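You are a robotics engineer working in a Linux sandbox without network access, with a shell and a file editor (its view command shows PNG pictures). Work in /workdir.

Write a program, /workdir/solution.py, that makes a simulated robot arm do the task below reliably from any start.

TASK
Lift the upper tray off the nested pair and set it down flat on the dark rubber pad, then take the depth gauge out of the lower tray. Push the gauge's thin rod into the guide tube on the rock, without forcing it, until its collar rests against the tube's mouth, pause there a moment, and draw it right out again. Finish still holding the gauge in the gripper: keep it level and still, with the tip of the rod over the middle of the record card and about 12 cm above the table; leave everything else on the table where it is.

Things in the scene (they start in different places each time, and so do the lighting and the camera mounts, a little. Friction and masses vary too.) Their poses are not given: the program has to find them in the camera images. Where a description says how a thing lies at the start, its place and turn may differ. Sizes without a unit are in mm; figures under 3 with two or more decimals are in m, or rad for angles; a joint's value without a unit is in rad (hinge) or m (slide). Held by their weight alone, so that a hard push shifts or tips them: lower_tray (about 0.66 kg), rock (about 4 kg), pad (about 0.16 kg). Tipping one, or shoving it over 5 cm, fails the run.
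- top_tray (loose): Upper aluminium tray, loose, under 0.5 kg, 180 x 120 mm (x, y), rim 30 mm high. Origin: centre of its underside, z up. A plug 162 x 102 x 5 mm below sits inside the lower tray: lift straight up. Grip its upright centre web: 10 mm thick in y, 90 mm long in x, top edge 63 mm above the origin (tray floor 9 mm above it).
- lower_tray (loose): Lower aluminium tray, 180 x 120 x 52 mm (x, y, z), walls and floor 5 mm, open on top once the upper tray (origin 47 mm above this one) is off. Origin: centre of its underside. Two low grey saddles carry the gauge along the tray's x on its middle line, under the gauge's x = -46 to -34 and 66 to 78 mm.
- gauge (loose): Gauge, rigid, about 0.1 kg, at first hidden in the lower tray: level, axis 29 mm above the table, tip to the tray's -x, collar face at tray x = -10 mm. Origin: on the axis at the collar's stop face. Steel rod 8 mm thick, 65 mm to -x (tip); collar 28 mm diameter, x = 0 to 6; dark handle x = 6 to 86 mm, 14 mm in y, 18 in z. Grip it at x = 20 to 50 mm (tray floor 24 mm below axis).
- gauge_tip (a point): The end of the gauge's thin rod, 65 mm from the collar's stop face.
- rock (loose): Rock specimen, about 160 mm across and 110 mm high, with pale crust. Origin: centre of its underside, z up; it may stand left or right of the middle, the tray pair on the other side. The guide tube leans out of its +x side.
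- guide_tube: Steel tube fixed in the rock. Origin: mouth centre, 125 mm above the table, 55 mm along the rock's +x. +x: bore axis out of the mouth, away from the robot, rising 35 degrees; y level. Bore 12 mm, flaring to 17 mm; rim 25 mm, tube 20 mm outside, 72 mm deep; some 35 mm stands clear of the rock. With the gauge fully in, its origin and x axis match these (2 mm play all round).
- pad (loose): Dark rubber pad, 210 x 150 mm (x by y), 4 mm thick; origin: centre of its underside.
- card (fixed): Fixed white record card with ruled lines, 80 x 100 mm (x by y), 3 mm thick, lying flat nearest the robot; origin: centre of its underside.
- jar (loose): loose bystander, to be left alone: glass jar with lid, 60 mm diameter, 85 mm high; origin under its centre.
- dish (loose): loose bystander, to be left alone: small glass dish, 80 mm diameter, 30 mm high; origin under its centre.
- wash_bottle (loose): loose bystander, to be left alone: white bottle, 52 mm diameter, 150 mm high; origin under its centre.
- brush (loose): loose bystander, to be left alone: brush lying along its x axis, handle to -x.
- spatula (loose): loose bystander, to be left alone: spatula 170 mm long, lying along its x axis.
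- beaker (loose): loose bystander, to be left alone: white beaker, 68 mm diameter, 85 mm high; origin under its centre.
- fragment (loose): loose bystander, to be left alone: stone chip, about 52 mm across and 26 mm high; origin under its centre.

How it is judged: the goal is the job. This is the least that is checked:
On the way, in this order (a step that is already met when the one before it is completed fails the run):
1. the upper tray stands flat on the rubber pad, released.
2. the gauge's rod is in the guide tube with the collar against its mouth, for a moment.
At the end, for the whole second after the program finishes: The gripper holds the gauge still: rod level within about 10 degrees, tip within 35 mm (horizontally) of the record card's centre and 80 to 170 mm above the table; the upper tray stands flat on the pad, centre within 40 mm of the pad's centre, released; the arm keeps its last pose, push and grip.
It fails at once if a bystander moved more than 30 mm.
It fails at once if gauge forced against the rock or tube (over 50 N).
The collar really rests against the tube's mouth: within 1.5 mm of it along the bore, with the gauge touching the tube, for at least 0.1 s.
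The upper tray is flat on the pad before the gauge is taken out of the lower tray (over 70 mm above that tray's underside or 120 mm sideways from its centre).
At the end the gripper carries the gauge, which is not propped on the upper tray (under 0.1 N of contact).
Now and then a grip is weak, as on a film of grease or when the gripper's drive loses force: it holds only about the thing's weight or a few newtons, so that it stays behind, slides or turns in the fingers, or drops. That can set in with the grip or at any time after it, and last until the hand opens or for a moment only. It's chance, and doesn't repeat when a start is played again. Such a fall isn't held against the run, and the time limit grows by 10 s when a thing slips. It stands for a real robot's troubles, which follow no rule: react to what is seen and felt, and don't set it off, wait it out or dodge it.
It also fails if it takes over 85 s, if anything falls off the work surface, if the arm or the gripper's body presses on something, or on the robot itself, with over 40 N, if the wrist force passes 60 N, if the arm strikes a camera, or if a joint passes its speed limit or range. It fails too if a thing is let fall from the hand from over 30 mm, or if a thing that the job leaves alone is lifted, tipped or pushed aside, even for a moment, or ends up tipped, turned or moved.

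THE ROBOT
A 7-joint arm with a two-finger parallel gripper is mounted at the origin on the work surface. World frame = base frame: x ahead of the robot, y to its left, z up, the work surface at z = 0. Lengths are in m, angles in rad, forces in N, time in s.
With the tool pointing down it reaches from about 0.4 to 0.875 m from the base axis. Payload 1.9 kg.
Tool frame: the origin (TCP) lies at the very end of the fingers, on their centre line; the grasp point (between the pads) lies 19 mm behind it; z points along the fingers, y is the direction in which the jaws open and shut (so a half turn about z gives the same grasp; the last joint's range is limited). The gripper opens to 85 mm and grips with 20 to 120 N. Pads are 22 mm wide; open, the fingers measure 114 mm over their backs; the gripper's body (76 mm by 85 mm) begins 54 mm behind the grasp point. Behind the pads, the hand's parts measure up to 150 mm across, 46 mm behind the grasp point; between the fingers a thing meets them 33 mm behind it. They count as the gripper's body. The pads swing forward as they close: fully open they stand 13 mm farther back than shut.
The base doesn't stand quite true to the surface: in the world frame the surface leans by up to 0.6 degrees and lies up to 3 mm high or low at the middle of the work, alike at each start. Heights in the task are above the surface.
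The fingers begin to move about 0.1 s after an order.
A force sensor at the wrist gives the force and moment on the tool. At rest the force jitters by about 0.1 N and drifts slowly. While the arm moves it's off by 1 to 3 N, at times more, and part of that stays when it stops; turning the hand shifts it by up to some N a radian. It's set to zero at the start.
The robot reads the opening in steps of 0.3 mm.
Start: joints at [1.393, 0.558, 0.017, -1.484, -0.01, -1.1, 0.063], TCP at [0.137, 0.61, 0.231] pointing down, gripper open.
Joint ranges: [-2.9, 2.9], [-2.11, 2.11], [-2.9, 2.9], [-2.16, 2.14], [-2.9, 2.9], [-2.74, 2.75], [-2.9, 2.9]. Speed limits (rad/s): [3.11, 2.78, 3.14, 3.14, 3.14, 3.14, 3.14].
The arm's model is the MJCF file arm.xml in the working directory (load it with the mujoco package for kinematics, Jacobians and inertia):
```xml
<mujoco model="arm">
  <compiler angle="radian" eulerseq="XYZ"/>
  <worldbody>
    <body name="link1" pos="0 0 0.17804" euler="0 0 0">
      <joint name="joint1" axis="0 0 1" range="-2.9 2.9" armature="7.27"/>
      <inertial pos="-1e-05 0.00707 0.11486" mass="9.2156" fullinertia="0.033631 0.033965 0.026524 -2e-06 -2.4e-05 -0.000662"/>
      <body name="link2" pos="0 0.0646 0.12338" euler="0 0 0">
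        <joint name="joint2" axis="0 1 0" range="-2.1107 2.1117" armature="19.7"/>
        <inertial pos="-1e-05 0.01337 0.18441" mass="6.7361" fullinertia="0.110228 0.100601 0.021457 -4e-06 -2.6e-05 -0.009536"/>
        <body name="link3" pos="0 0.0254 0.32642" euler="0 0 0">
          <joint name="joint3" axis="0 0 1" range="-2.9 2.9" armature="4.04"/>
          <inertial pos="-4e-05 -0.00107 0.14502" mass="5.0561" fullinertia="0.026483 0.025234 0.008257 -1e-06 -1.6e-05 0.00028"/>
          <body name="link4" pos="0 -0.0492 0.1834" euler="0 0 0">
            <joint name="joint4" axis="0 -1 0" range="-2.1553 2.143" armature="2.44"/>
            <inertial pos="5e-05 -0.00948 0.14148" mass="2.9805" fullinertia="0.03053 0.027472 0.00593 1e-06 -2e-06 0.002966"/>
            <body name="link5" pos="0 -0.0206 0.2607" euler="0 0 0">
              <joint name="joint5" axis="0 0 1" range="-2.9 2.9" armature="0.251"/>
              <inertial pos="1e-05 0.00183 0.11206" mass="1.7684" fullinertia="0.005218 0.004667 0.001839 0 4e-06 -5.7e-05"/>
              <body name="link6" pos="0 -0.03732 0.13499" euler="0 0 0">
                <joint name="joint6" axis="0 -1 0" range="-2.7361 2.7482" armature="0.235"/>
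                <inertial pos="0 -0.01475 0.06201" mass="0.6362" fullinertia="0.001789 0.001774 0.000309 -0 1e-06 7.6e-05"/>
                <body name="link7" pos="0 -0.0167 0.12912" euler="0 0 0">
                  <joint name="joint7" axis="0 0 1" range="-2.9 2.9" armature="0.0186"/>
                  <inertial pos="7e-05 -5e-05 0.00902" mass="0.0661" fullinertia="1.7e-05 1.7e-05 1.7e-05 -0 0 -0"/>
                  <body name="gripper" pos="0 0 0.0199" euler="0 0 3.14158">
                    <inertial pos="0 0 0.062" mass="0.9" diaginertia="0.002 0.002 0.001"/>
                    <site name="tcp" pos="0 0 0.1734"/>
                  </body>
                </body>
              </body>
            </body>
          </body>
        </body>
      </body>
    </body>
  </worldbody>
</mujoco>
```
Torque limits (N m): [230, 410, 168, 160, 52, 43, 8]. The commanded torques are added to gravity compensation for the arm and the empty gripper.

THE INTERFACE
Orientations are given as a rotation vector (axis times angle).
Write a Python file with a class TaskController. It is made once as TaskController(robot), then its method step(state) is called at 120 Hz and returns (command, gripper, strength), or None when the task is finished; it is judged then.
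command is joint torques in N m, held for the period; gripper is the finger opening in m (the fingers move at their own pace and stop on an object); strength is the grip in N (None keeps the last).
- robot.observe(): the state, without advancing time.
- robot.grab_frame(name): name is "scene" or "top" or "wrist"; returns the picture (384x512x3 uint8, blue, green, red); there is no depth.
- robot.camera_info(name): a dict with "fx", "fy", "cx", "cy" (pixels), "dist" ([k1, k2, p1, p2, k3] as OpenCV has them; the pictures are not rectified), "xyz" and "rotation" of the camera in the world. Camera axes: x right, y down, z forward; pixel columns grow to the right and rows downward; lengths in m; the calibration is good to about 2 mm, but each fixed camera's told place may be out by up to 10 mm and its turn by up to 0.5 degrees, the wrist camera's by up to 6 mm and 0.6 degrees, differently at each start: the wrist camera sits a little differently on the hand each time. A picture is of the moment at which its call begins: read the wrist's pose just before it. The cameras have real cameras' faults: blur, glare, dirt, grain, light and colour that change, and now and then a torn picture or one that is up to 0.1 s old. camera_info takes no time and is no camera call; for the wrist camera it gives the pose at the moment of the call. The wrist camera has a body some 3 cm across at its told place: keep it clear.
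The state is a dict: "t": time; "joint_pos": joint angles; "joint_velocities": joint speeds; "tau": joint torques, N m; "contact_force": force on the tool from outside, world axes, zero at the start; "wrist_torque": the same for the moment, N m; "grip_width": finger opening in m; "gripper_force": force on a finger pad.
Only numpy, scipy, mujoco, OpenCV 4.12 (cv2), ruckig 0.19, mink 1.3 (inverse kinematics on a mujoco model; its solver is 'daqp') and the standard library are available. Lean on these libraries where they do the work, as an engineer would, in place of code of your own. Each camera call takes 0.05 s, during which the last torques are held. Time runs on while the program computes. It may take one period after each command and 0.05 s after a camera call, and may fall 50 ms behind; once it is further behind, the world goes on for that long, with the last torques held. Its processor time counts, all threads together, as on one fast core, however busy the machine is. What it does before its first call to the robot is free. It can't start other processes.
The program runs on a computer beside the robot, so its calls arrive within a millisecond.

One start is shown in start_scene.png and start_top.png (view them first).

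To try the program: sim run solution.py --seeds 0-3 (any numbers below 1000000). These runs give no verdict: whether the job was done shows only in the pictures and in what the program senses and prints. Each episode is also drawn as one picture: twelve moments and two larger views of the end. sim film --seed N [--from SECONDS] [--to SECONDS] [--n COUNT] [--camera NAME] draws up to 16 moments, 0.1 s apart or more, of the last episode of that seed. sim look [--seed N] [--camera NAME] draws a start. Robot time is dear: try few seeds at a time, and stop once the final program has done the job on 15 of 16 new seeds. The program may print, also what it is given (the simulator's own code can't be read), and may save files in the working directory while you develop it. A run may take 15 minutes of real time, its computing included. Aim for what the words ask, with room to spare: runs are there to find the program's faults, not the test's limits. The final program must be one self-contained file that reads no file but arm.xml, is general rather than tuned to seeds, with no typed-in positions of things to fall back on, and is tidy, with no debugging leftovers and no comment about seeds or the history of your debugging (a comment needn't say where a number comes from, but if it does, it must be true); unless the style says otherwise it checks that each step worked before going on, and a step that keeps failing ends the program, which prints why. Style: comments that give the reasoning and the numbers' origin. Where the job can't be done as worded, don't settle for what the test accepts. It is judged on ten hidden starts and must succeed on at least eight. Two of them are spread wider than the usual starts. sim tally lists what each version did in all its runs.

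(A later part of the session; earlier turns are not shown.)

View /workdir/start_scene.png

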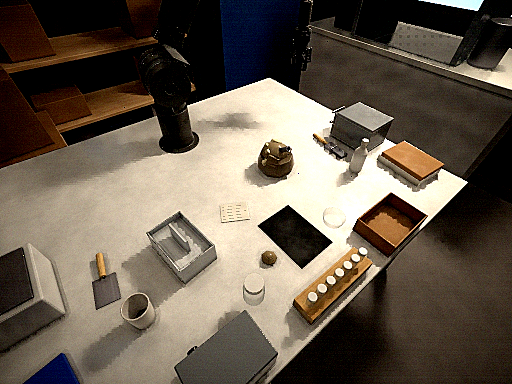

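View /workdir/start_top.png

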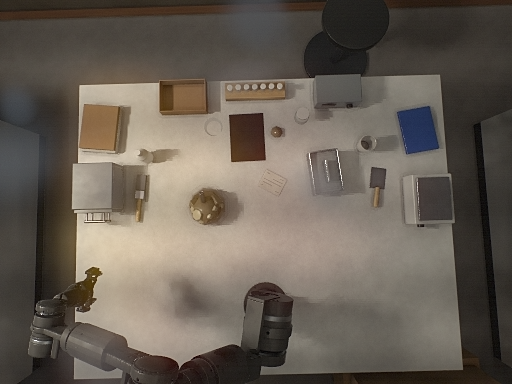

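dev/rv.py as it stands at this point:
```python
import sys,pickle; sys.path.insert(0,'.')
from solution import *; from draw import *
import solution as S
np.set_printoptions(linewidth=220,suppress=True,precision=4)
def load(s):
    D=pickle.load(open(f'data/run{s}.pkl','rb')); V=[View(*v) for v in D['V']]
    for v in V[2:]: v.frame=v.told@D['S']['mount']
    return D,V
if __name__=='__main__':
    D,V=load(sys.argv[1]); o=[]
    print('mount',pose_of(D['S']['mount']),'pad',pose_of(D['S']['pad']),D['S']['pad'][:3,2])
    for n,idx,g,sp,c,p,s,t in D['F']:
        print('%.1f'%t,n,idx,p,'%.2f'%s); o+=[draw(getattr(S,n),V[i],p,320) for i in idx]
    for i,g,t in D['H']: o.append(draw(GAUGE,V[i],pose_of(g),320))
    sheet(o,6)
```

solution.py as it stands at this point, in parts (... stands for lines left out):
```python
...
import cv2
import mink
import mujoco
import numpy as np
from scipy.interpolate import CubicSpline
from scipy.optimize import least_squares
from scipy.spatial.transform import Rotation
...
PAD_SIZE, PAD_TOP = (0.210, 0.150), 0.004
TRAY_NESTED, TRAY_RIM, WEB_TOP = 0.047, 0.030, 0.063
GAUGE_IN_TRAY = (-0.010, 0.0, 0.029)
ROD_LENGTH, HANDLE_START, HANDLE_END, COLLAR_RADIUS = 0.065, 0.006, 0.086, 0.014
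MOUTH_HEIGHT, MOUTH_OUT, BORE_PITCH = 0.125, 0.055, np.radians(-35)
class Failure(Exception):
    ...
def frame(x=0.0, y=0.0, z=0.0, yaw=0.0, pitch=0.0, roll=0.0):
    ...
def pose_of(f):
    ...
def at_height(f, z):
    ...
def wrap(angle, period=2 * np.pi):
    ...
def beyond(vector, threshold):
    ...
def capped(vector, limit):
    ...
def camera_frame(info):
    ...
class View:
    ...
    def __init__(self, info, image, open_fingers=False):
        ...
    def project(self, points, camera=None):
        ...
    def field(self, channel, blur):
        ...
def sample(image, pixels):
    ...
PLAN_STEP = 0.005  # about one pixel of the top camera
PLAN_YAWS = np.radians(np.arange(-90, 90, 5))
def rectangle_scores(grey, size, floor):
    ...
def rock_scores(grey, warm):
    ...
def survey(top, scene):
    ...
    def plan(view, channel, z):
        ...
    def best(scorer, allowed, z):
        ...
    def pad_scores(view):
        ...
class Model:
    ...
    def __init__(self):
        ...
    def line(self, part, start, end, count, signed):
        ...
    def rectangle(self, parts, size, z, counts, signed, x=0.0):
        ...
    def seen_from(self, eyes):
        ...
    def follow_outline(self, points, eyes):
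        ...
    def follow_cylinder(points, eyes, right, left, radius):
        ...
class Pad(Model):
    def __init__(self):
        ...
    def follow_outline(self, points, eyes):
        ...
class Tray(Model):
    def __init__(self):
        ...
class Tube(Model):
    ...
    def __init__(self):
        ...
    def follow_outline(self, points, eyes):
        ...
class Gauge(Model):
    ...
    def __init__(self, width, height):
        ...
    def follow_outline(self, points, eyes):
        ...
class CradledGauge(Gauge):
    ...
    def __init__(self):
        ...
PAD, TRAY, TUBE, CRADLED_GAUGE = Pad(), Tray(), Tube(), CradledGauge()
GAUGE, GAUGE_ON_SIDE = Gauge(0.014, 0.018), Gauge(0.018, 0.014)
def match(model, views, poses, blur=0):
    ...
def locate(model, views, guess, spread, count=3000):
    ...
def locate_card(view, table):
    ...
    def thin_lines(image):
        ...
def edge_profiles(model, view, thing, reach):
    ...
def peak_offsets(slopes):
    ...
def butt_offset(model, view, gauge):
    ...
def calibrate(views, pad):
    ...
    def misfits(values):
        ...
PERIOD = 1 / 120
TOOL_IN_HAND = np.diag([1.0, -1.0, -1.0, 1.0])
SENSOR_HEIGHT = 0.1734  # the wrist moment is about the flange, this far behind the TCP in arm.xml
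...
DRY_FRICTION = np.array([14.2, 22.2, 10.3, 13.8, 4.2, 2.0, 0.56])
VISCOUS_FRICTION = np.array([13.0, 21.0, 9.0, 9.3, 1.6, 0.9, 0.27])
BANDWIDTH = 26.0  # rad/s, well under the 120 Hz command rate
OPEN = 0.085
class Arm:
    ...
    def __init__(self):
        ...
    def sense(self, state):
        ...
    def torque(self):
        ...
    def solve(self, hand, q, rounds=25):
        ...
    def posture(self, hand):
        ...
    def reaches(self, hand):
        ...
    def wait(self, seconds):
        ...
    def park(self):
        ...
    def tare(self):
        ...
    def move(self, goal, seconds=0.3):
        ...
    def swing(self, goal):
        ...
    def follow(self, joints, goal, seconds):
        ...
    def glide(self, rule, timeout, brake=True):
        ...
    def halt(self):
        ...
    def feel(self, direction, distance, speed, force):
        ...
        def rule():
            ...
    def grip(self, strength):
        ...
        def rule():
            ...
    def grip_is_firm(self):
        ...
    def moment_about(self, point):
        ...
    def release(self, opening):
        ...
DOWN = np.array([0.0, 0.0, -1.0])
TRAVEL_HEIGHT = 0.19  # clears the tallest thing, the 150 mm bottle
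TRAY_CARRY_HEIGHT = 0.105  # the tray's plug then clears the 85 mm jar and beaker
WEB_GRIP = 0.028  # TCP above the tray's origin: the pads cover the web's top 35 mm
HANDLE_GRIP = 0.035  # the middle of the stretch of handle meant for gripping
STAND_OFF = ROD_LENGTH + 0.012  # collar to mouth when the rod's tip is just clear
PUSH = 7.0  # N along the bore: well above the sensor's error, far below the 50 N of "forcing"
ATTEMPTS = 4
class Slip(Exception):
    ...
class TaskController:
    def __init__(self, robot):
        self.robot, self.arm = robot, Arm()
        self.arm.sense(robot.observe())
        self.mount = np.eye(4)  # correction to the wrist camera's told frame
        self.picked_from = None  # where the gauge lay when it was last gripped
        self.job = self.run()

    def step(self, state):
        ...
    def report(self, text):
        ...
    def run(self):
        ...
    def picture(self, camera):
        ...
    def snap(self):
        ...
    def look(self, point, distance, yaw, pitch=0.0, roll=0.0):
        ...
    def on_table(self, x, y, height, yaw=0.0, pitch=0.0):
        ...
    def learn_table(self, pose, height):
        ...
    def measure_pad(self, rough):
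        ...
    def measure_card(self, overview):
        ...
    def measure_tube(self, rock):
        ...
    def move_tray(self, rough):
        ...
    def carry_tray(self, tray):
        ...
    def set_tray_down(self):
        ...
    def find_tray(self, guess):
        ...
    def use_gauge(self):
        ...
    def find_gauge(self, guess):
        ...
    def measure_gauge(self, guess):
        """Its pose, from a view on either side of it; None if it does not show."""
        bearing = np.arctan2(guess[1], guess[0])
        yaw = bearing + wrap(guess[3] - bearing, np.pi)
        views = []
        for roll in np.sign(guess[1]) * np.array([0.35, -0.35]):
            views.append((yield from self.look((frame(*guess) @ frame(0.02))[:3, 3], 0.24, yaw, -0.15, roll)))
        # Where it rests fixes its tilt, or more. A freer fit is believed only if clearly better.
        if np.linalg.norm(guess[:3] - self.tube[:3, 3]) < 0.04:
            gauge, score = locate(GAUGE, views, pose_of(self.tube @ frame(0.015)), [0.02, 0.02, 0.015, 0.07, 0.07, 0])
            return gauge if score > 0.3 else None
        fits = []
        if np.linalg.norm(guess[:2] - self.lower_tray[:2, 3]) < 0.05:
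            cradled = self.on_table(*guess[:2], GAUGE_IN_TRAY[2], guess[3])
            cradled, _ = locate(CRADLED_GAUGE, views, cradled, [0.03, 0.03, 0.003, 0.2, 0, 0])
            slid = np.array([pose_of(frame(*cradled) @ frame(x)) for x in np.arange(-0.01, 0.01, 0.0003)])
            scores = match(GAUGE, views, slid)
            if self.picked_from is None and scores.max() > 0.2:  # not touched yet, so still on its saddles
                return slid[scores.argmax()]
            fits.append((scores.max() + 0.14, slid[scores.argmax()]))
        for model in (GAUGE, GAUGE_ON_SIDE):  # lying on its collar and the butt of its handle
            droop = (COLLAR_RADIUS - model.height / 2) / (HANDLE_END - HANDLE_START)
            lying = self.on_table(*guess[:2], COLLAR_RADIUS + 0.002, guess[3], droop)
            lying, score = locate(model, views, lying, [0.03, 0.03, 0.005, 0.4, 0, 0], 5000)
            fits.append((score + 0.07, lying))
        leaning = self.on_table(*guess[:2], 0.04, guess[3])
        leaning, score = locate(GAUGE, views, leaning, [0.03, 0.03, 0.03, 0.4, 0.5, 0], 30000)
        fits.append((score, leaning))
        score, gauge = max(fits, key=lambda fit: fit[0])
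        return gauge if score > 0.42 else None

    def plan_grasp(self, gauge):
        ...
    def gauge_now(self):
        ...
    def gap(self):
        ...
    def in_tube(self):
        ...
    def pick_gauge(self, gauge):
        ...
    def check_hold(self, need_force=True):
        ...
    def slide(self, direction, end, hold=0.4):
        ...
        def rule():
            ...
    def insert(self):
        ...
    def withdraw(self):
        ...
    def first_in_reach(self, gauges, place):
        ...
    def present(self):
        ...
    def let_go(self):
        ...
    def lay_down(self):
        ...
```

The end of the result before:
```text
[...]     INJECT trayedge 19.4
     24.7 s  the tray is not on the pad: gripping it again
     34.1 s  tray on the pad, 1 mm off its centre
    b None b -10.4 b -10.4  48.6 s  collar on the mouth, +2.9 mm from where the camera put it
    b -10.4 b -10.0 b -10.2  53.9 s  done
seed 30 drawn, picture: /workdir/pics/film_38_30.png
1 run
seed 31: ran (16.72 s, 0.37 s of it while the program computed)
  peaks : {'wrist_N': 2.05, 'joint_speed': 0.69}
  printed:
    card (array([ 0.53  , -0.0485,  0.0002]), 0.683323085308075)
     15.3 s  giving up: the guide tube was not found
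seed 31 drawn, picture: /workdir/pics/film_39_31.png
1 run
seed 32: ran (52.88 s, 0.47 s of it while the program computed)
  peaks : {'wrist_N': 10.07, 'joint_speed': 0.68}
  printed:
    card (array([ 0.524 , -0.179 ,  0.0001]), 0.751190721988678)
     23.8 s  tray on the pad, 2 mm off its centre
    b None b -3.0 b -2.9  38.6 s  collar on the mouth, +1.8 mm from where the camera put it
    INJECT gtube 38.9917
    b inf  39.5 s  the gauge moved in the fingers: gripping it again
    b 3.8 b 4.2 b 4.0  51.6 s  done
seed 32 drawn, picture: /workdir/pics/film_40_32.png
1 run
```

```bash
cd /workdir; python dev/rv.py 30; cp m.png m30.png; python dev/rv.py 31; python - <<'E'
import sys; sys.path.insert(0,'dev')
from rv import *
D,V=load(31); print(survey(V[0],V[1])); a=cv2.imread('m.png')
sheet([cv2.resize(D['V'][i][1],(480,360)) for i in (0,1,6,7)],4); cv2.imwrite('m.png',np.vstack([cv2.imread('m.png'),a]))
E
```

View /workdir/m.png

View /workdir/m30.png

```text
mount [-0.0002 -0.0034 -0.0029  0.0071  0.0048 -0.0061] pad [ 0.6531 -0.0327 -0.0029 -0.0155  0.0018  0.0067] [ 0.0017 -0.0067  1.    ]
8.0 PAD [5] [ 0.654  -0.0304  0.     -0.0048  0.      0.    ] 0.80
10.5 TUBE [6] [ 0.5525 -0.2657  0.1208 -0.2724 -0.6092  0.0082] 0.61
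12.8 TUBE [6, 7, 8] [ 0.5527 -0.2652  0.1247 -0.2662 -0.6074  0.0073] 0.59
15.5 TRAY [9, 10] [0.5314 0.3836 0.0409 0.5286 0.0037 0.0025] 0.48
22.2 TRAY [11] [ 0.5816  0.1934  0.0458  0.3323  0.1537 -0.1051] 0.67
24.7 TRAY [11, 12, 13] [ 0.5824  0.2082 -0.0039  0.3017 -0.0376  0.0418] 0.65
24.7 TRAY [11, 12, 13] [ 0.5827  0.2063 -0.0048  0.3049  0.      0.    ] 0.63
34.1 TRAY [14] [ 0.6529 -0.0334 -0.0004 -0.0201  0.0018  0.0067] 0.74
36.8 CRADLED_GAUGE [15, 16] [ 0.5246  0.3786  0.0258  0.5357  0.0045 -0.0048] 0.47
mount [-0.0029  0.0028  0.0016 -0.0058 -0.0075  0.0006] pad [ 0.7034  0.0133 -0.0037 -0.2165  0.0084  0.0034] [ 0.0074 -0.0052  1.    ]
7.7 PAD [5] [ 0.6986  0.0096  0.     -0.2141  0.      0.    ] 0.80
9.4 TUBE [6] [ 0.656   0.2213  0.1226  0.8355 -0.6034  0.0063] 0.38
11.7 TUBE [6, 7, 8] [ 0.657   0.2214  0.1238  1.0292 -0.6097  0.0109] 0.25
12.9 TUBE [9] [ 0.6558  0.2212  0.1226  0.8747 -0.6034  0.0063] 0.38
15.3 TUBE [9, 10, 11] [ 0.6565  0.2214  0.1241  1.0681 -0.61    0.011 ] 0.25
(array([ 0.72  ,  0.015 ,  0.    , -0.1745,  0.    ,  0.    ]), array([0.615, 0.22 , 0.   , 0.   , 0.   , 0.   ]), array([ 0.495 , -0.24  ,  0.047 ,  0.1745,  0.    ,  0.    ]))
```

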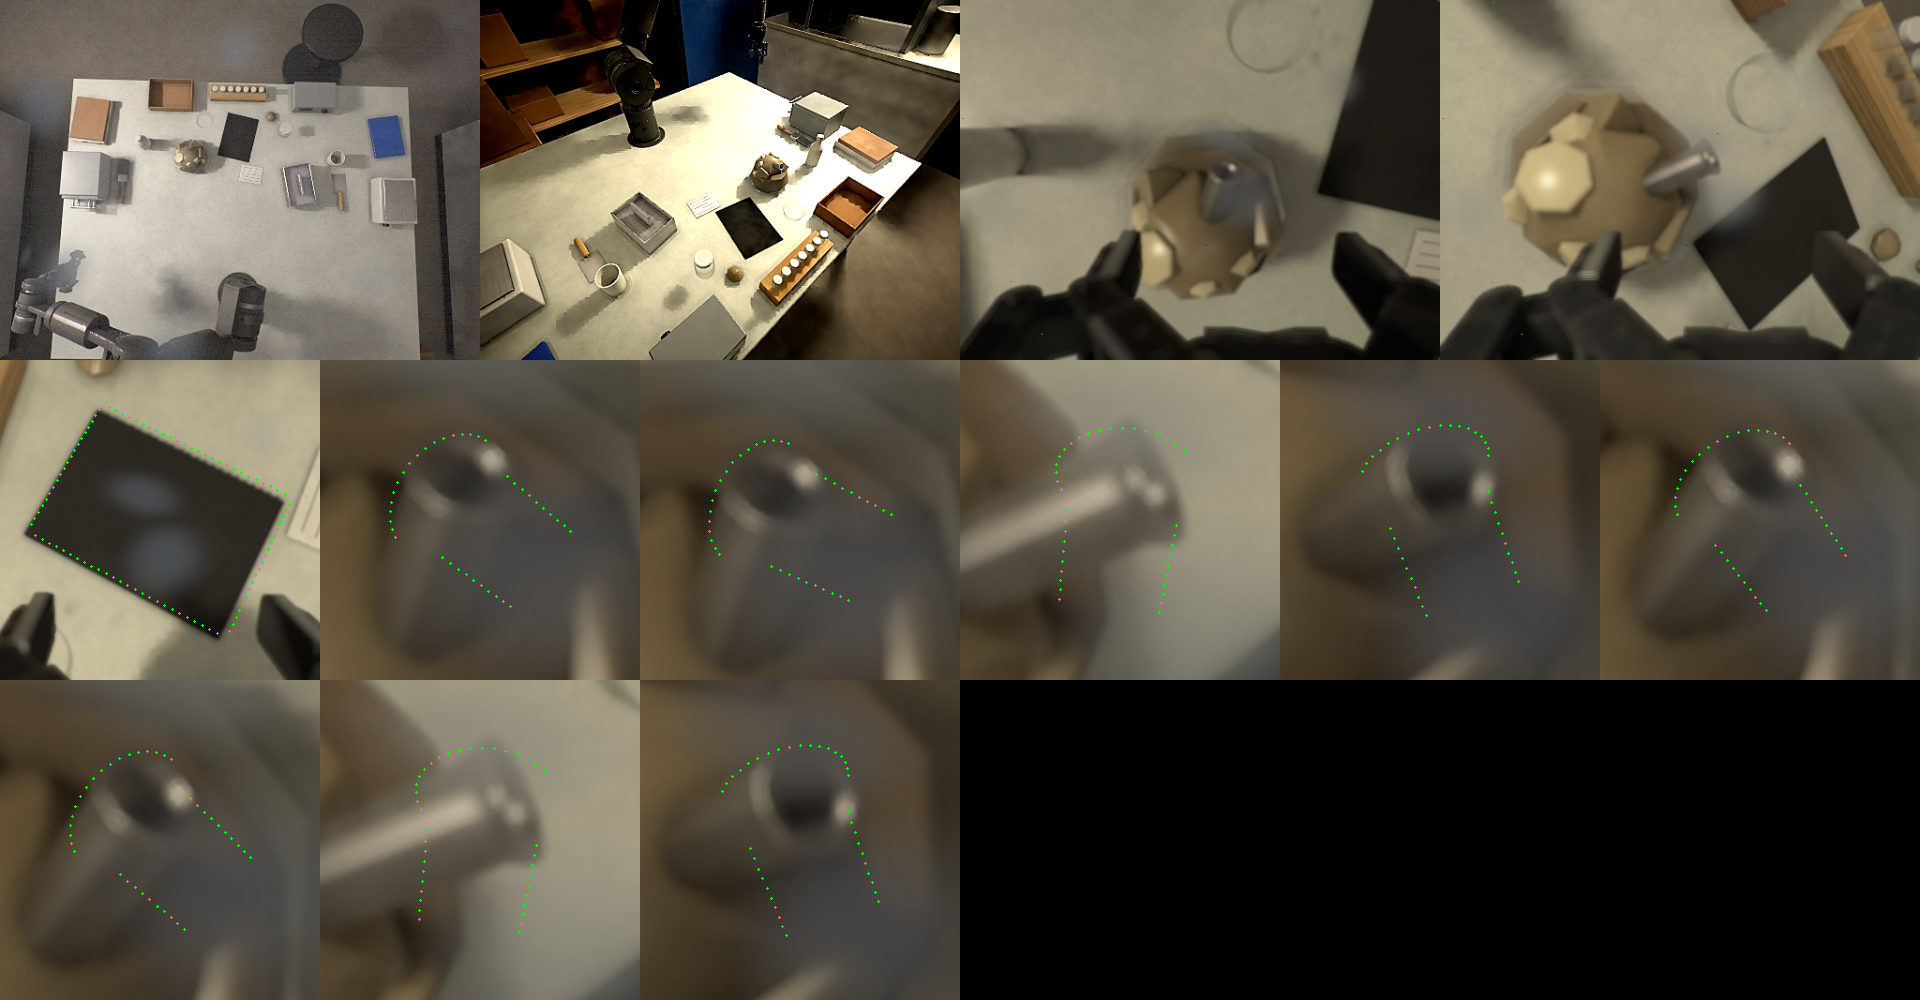

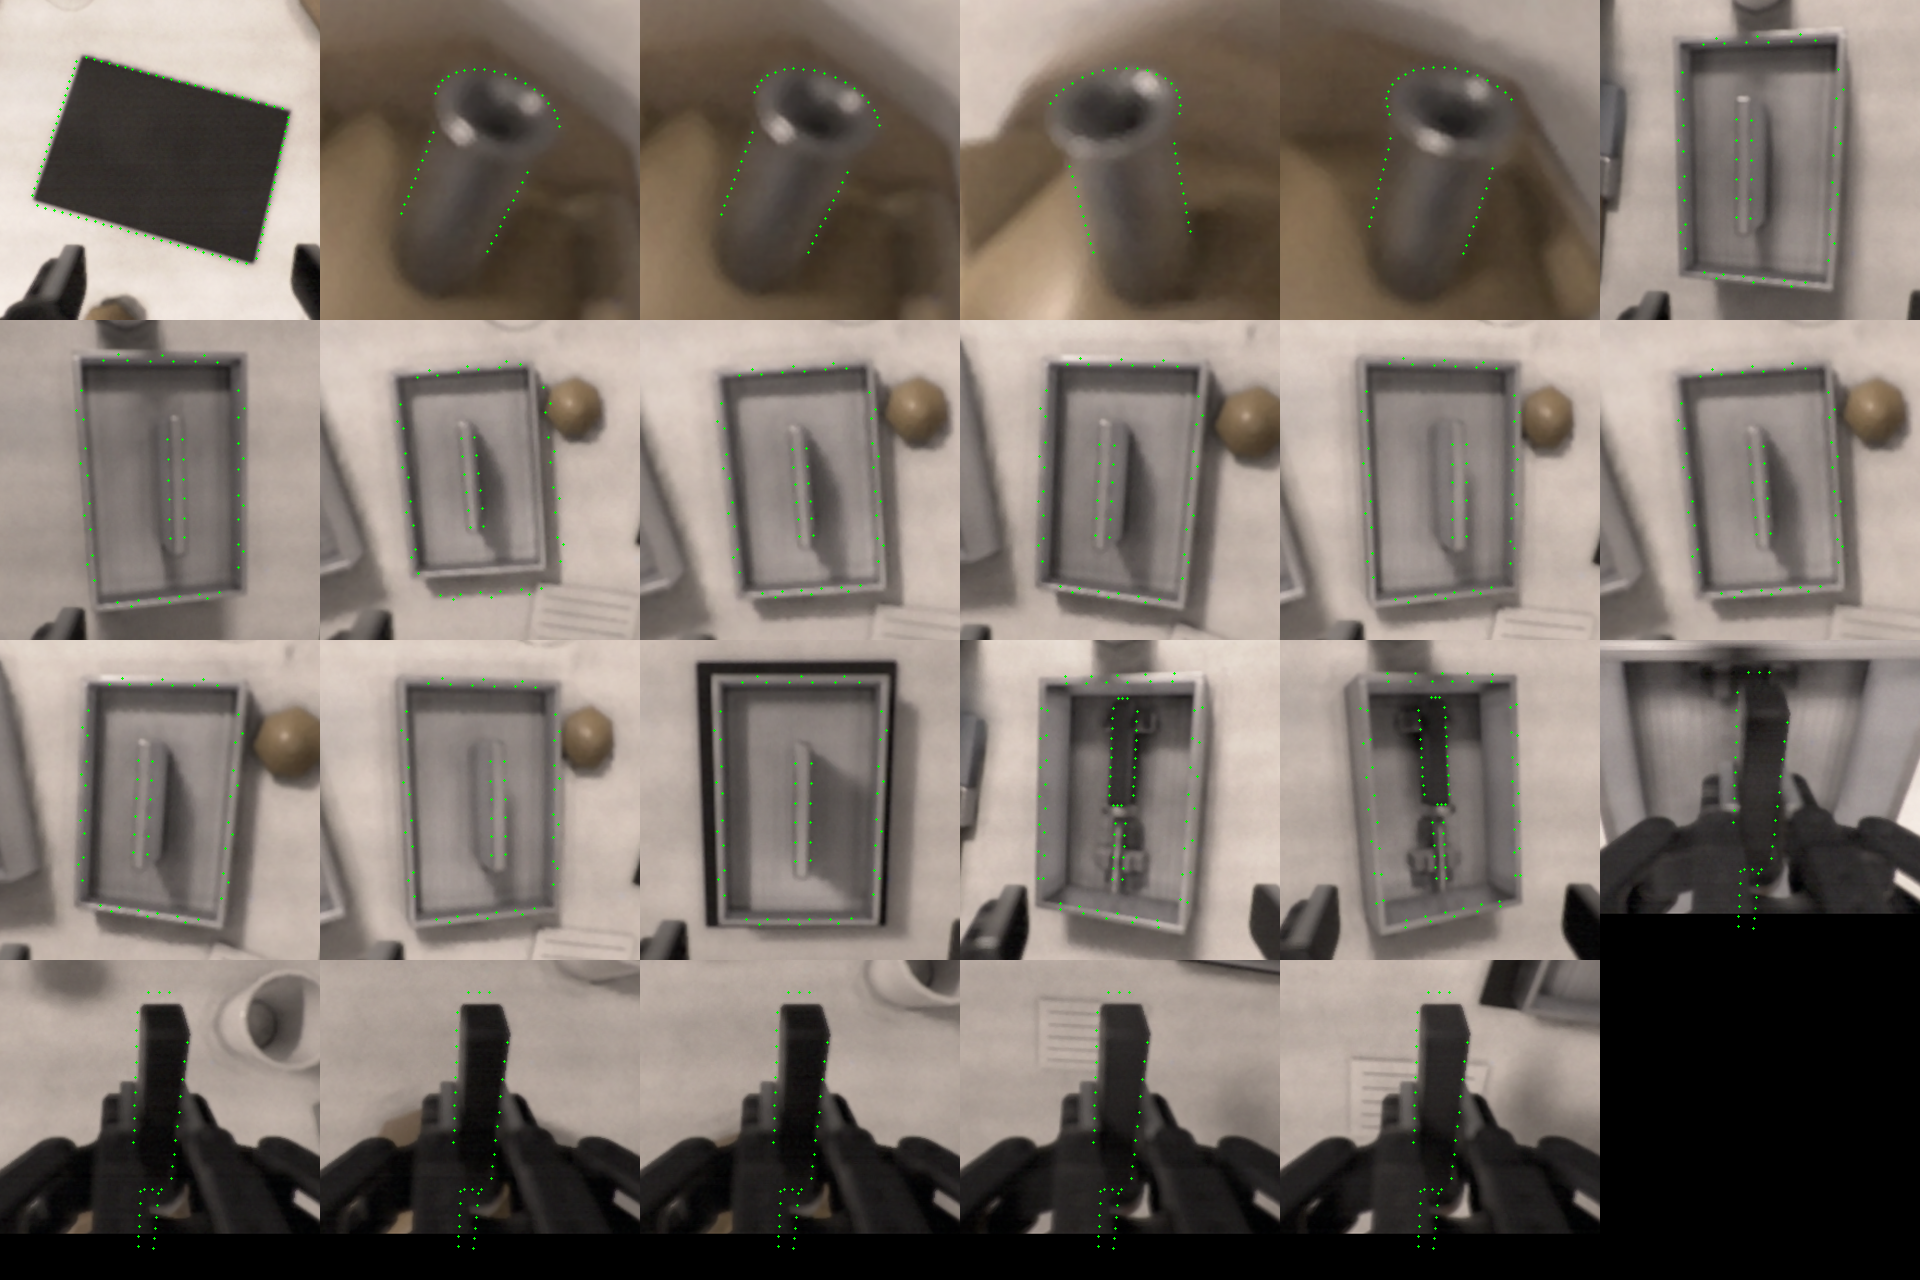

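```bash
cd /workdir; sim film --seed 30 --from 36 --to 44 --n 9 --camera scene; cat > dev/t7.py <<'E'
from rv import *
side=np.zeros(len(PAD.points),int)
for k,i in enumerate(PAD.sides): side[i]=k
def cal(views,pad,ss,hs,fs,bs=1,tilt=.005):
    start=np.r_[np.zeros(6),pad,np.zeros(8)]; sigma=np.r_[[.004]*3,[.007]*3,.03,.03,.004,.1,tilt,tilt,bs,fs,ss,ss,[hs]*4]; u=start
    f0=np.array([348.056,347.136])
    def mis(v):
        m,t=frame(*v[:6]),frame(*v[6:12])
        for w in views: w.focal=f0*(1+v[13])
        return np.concatenate([((w.project((p*np.c_[k*0+1+v[14],k*0+1+v[15],1+v[16+k]])@t[:3,:3].T+t[:3,3],w.told@m)-f)*n).sum(1)-v[12] for w,p,f,n,k in E])
    for reach in (18,8,6):
        E=[]
        for w in views:
            w.frame=w.told@frame(*u[:6]); p,px,n,s=edge_profiles(PAD,w,frame(*u[6:12]),reach); f=px+peak_offsets(s)[:,None]*n; c=s.max(1)>.03; E.append((w,p[c],f[c],n[c],side[c]))
        r=least_squares(lambda v:np.r_[mis(v),(v-start)/sigma],u,x_scale=sigma,loss='soft_l1',f_scale=reach/12); u=r.x
    return u,np.median(abs(mis(u)))
np.set_printoptions(precision=1)
def one(s):
    D,V=load(s); pad=pose_of(D['S']['pad']); pad[[2,4,5]]=0; out=[]; Z=D['S']; L=D['L']
    hand=Z['picked_from']@Z['grasp']; k=np.where((abs(L[:,20])<.005)&(abs(L[:,21])<.005)&(L[:,19]!=0))[0]; gap=L[k,19].min(); seat=Z['tube']@frame(gap)@Z['grasp']
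    for a in ((1e-6,1e-6,1e-6),(.01,1e-6,1e-6),(.01,.6,1e-6),(.01,.6,.01),(.003,.6,1e-6)):
        u,e=cal(V[2:6],pad,*a)
        for v in V[2:]: v.frame=v.told@frame(*u[:6]); v.focal=np.array([348.056,347.136])*(1+u[13])
        n,idx,g,sp,c,p,sc,t=D['F'][2]; q,sq=locate(TUBE,[V[i] for i in idx],g,sp)
        n,idx,g,sp,c,p,sc,t=[f for f in D['F'] if 'GAUGE' in f[0]][0]; g[4:]=pose_of(frame(pitch=.008,yaw=0)@frame(yaw=g[3]))[4:];  G,sg=locate(CRADLED_GAUGE,[V[i] for i in idx],g,[.01,.01,.005,.1,0,0])
        gr=np.linalg.inv(frame(*G))@hand; x,_,z,_,l,_=pose_of(gr); gr=frame(x,0,z,pitch=l)
        i,gn,t=D['H'][-1]; b=butt_offset(GAUGE,V[i],gn@Z['grasp']@np.linalg.inv(gr))
        out.append(np.r_[u[:6]*1e3,u[13]*1e3,e*100,b,(np.linalg.inv(frame(*q))@seat@np.linalg.inv(gr))[:3,3]*1e3,sq*100,sg*100])
    return out
from multiprocessing import Pool
with Pool(4) as p: R=np.array(p.map(one,(2,14,15,17,30)))
for k in range(5): print(R[:,k]);print()
E
python dev/t7.py; ls -t pics | head -1
```

```text
picture: /workdir/pics/part_0_30.png
[[  0.1  -4.8  -3.3  -3.3  -4.4  -2.7  -0.   29.7  -0.3   1.1   0.   -0.1  40.8  54.3]
 [ -1.6  -4.6  -1.5   4.1   3.7  -6.4  -0.   16.5  -5.1   2.    0.   -1.7  57.6  43.4]
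 [  5.4   1.3   2.6   4.1   2.9   9.7   0.   11.8  -4.8   1.7   0.2  -0.3  42.9  54.9]
 [  1.7   2.2   3.7  -2.   -3.9  -0.8  -0.   16.9  -3.9   2.5   0.1   0.3  57.4  58.4]
 [ -0.3  -4.8  -4.3   6.3   5.  -10.3  -0.   13.3  -6.3   2.1  -0.1   1.   58.7  46.2]]

[[-0.4 -3.9 -0.8  2.2 -2.9  0.8 -0.  15.4 -1.2  1.2 -0.3 -0.3 40.9 53.7]
 [-1.4 -3.7 -0.   1.1  3.3 -3.7  0.  11.5 -7.2  3.4 -0.  -0.1 57.4 43.3]
 [ 5.1  0.9  2.   2.3  3.7  8.3  0.  10.1 -4.   1.6  0.  -0.1 43.  54.8]
 [ 1.5  2.4  4.8 -2.5 -3.3  0.2 -0.  10.6 -4.7  2.5 -0.  -0.  57.3 58.5]
 [-0.2 -3.4 -2.9  7.1  4.8 -6.1  0.  12.  -9.3  2.5  0.1  0.2 58.6 46.9]]

[[ -0.6  -4.   -1.1   0.3  -2.6  -0.1  -0.    9.8  -1.    1.2  -0.4  -0.3  40.9  53.8]
 [ -1.4  -3.7   0.7   1.6   3.5  -3.8   0.    9.5  -7.5   3.4  -0.1  -0.3  57.3  43.4]
 [  5.3   1.2   2.4   2.    3.5   8.7   0.    8.2  -4.1   1.7   0.2  -0.1  43.   54.8]
 [  1.7   2.2   4.7  -1.   -3.9  -0.4   0.    6.3  -4.4   2.4   0.1  -0.1  57.4  58.4]
 [ -0.7  -2.1  -2.    5.3   6.4  -3.3  -0.   10.3 -11.5   3.   -0.1  -0.2  58.6  47.1]]

[[ -0.4  -4.1  -0.8   0.3  -2.9  -0.3  -1.2   9.4  -0.9   1.1  -0.3  -0.3  40.9  53.8]
 [ -1.1  -3.4  -0.4   1.4   2.7  -3.1   4.    9.4  -7.8   3.4   0.1  -0.5  57.3  43.4]
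 [  5.3   1.2   2.3   2.    3.5   8.7   0.    8.5  -4.1   1.6   0.2  -0.1  43.   54.9]
 [  1.7   2.2   4.6  -1.   -3.9  -0.4   0.1   6.1  -4.6   2.6   0.1   0.1  57.4  58.4]
 [ -0.7  -2.3  -1.5   5.1   6.3  -3.7  -2.   10.  -11.6   3.   -0.2  -0.1  58.5  47.1]]

[[-0.4 -4.1 -0.9  1.6 -2.7  0.2 -0.   9.4 -1.1  1.1 -0.2 -0.5 40.9 53.7]
 [-1.3 -4.   0.4  2.3  3.1 -4.5  0.   8.5 -7.1  3.3  0.  -0.2 57.3 43.4]
 [ 5.3  1.1  2.3  2.1  3.6  8.6  0.   7.9 -4.3  1.7  0.1 -0.1 43.  54.8]
 [ 1.8  2.   4.7 -0.6 -4.2 -0.7  0.   6.2 -4.1  2.5  0.1  0.2 57.4 58.5]
 [-0.4 -3.3 -2.8  6.7  5.5 -6.1 -0.  10.  -9.7  2.7 -0.   0.4 58.6 46.9]]

part_0_30.png
```

View /workdir/pics/part_0_30.png

```bash
cd /workdir; python - <<'E'
import sys; sys.path.insert(0,'dev')
from rv import *
o=[]
for s,ii in ((30,(9,10,15,16)),(10,(9,10,12,13))):
    D,V=load(s); o+=[D['V'][i][1] for i in ii]
sheet(o,4); a=cv2.imread('m.png'); o=[]
for n in ('top','scene'):
  for s in range(16):
    c,f=pickle.load(open(f'data/fix{s}.pkl','rb'))[n]; v=View(c,f[0]); u=v.project(np.array([.68,.47,.07])).astype(int)
    o.append(cv2.resize(np.median(f,0).astype('u1')[u[1]-32:u[1]+32,u[0]-32:u[0]+32],(256,256),interpolation=cv2.INTER_CUBIC))
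sheet(o,8); cv2.imwrite('m.png',np.vstack([a,cv2.imread('m.png')]))
E
```

View /workdir/m.png

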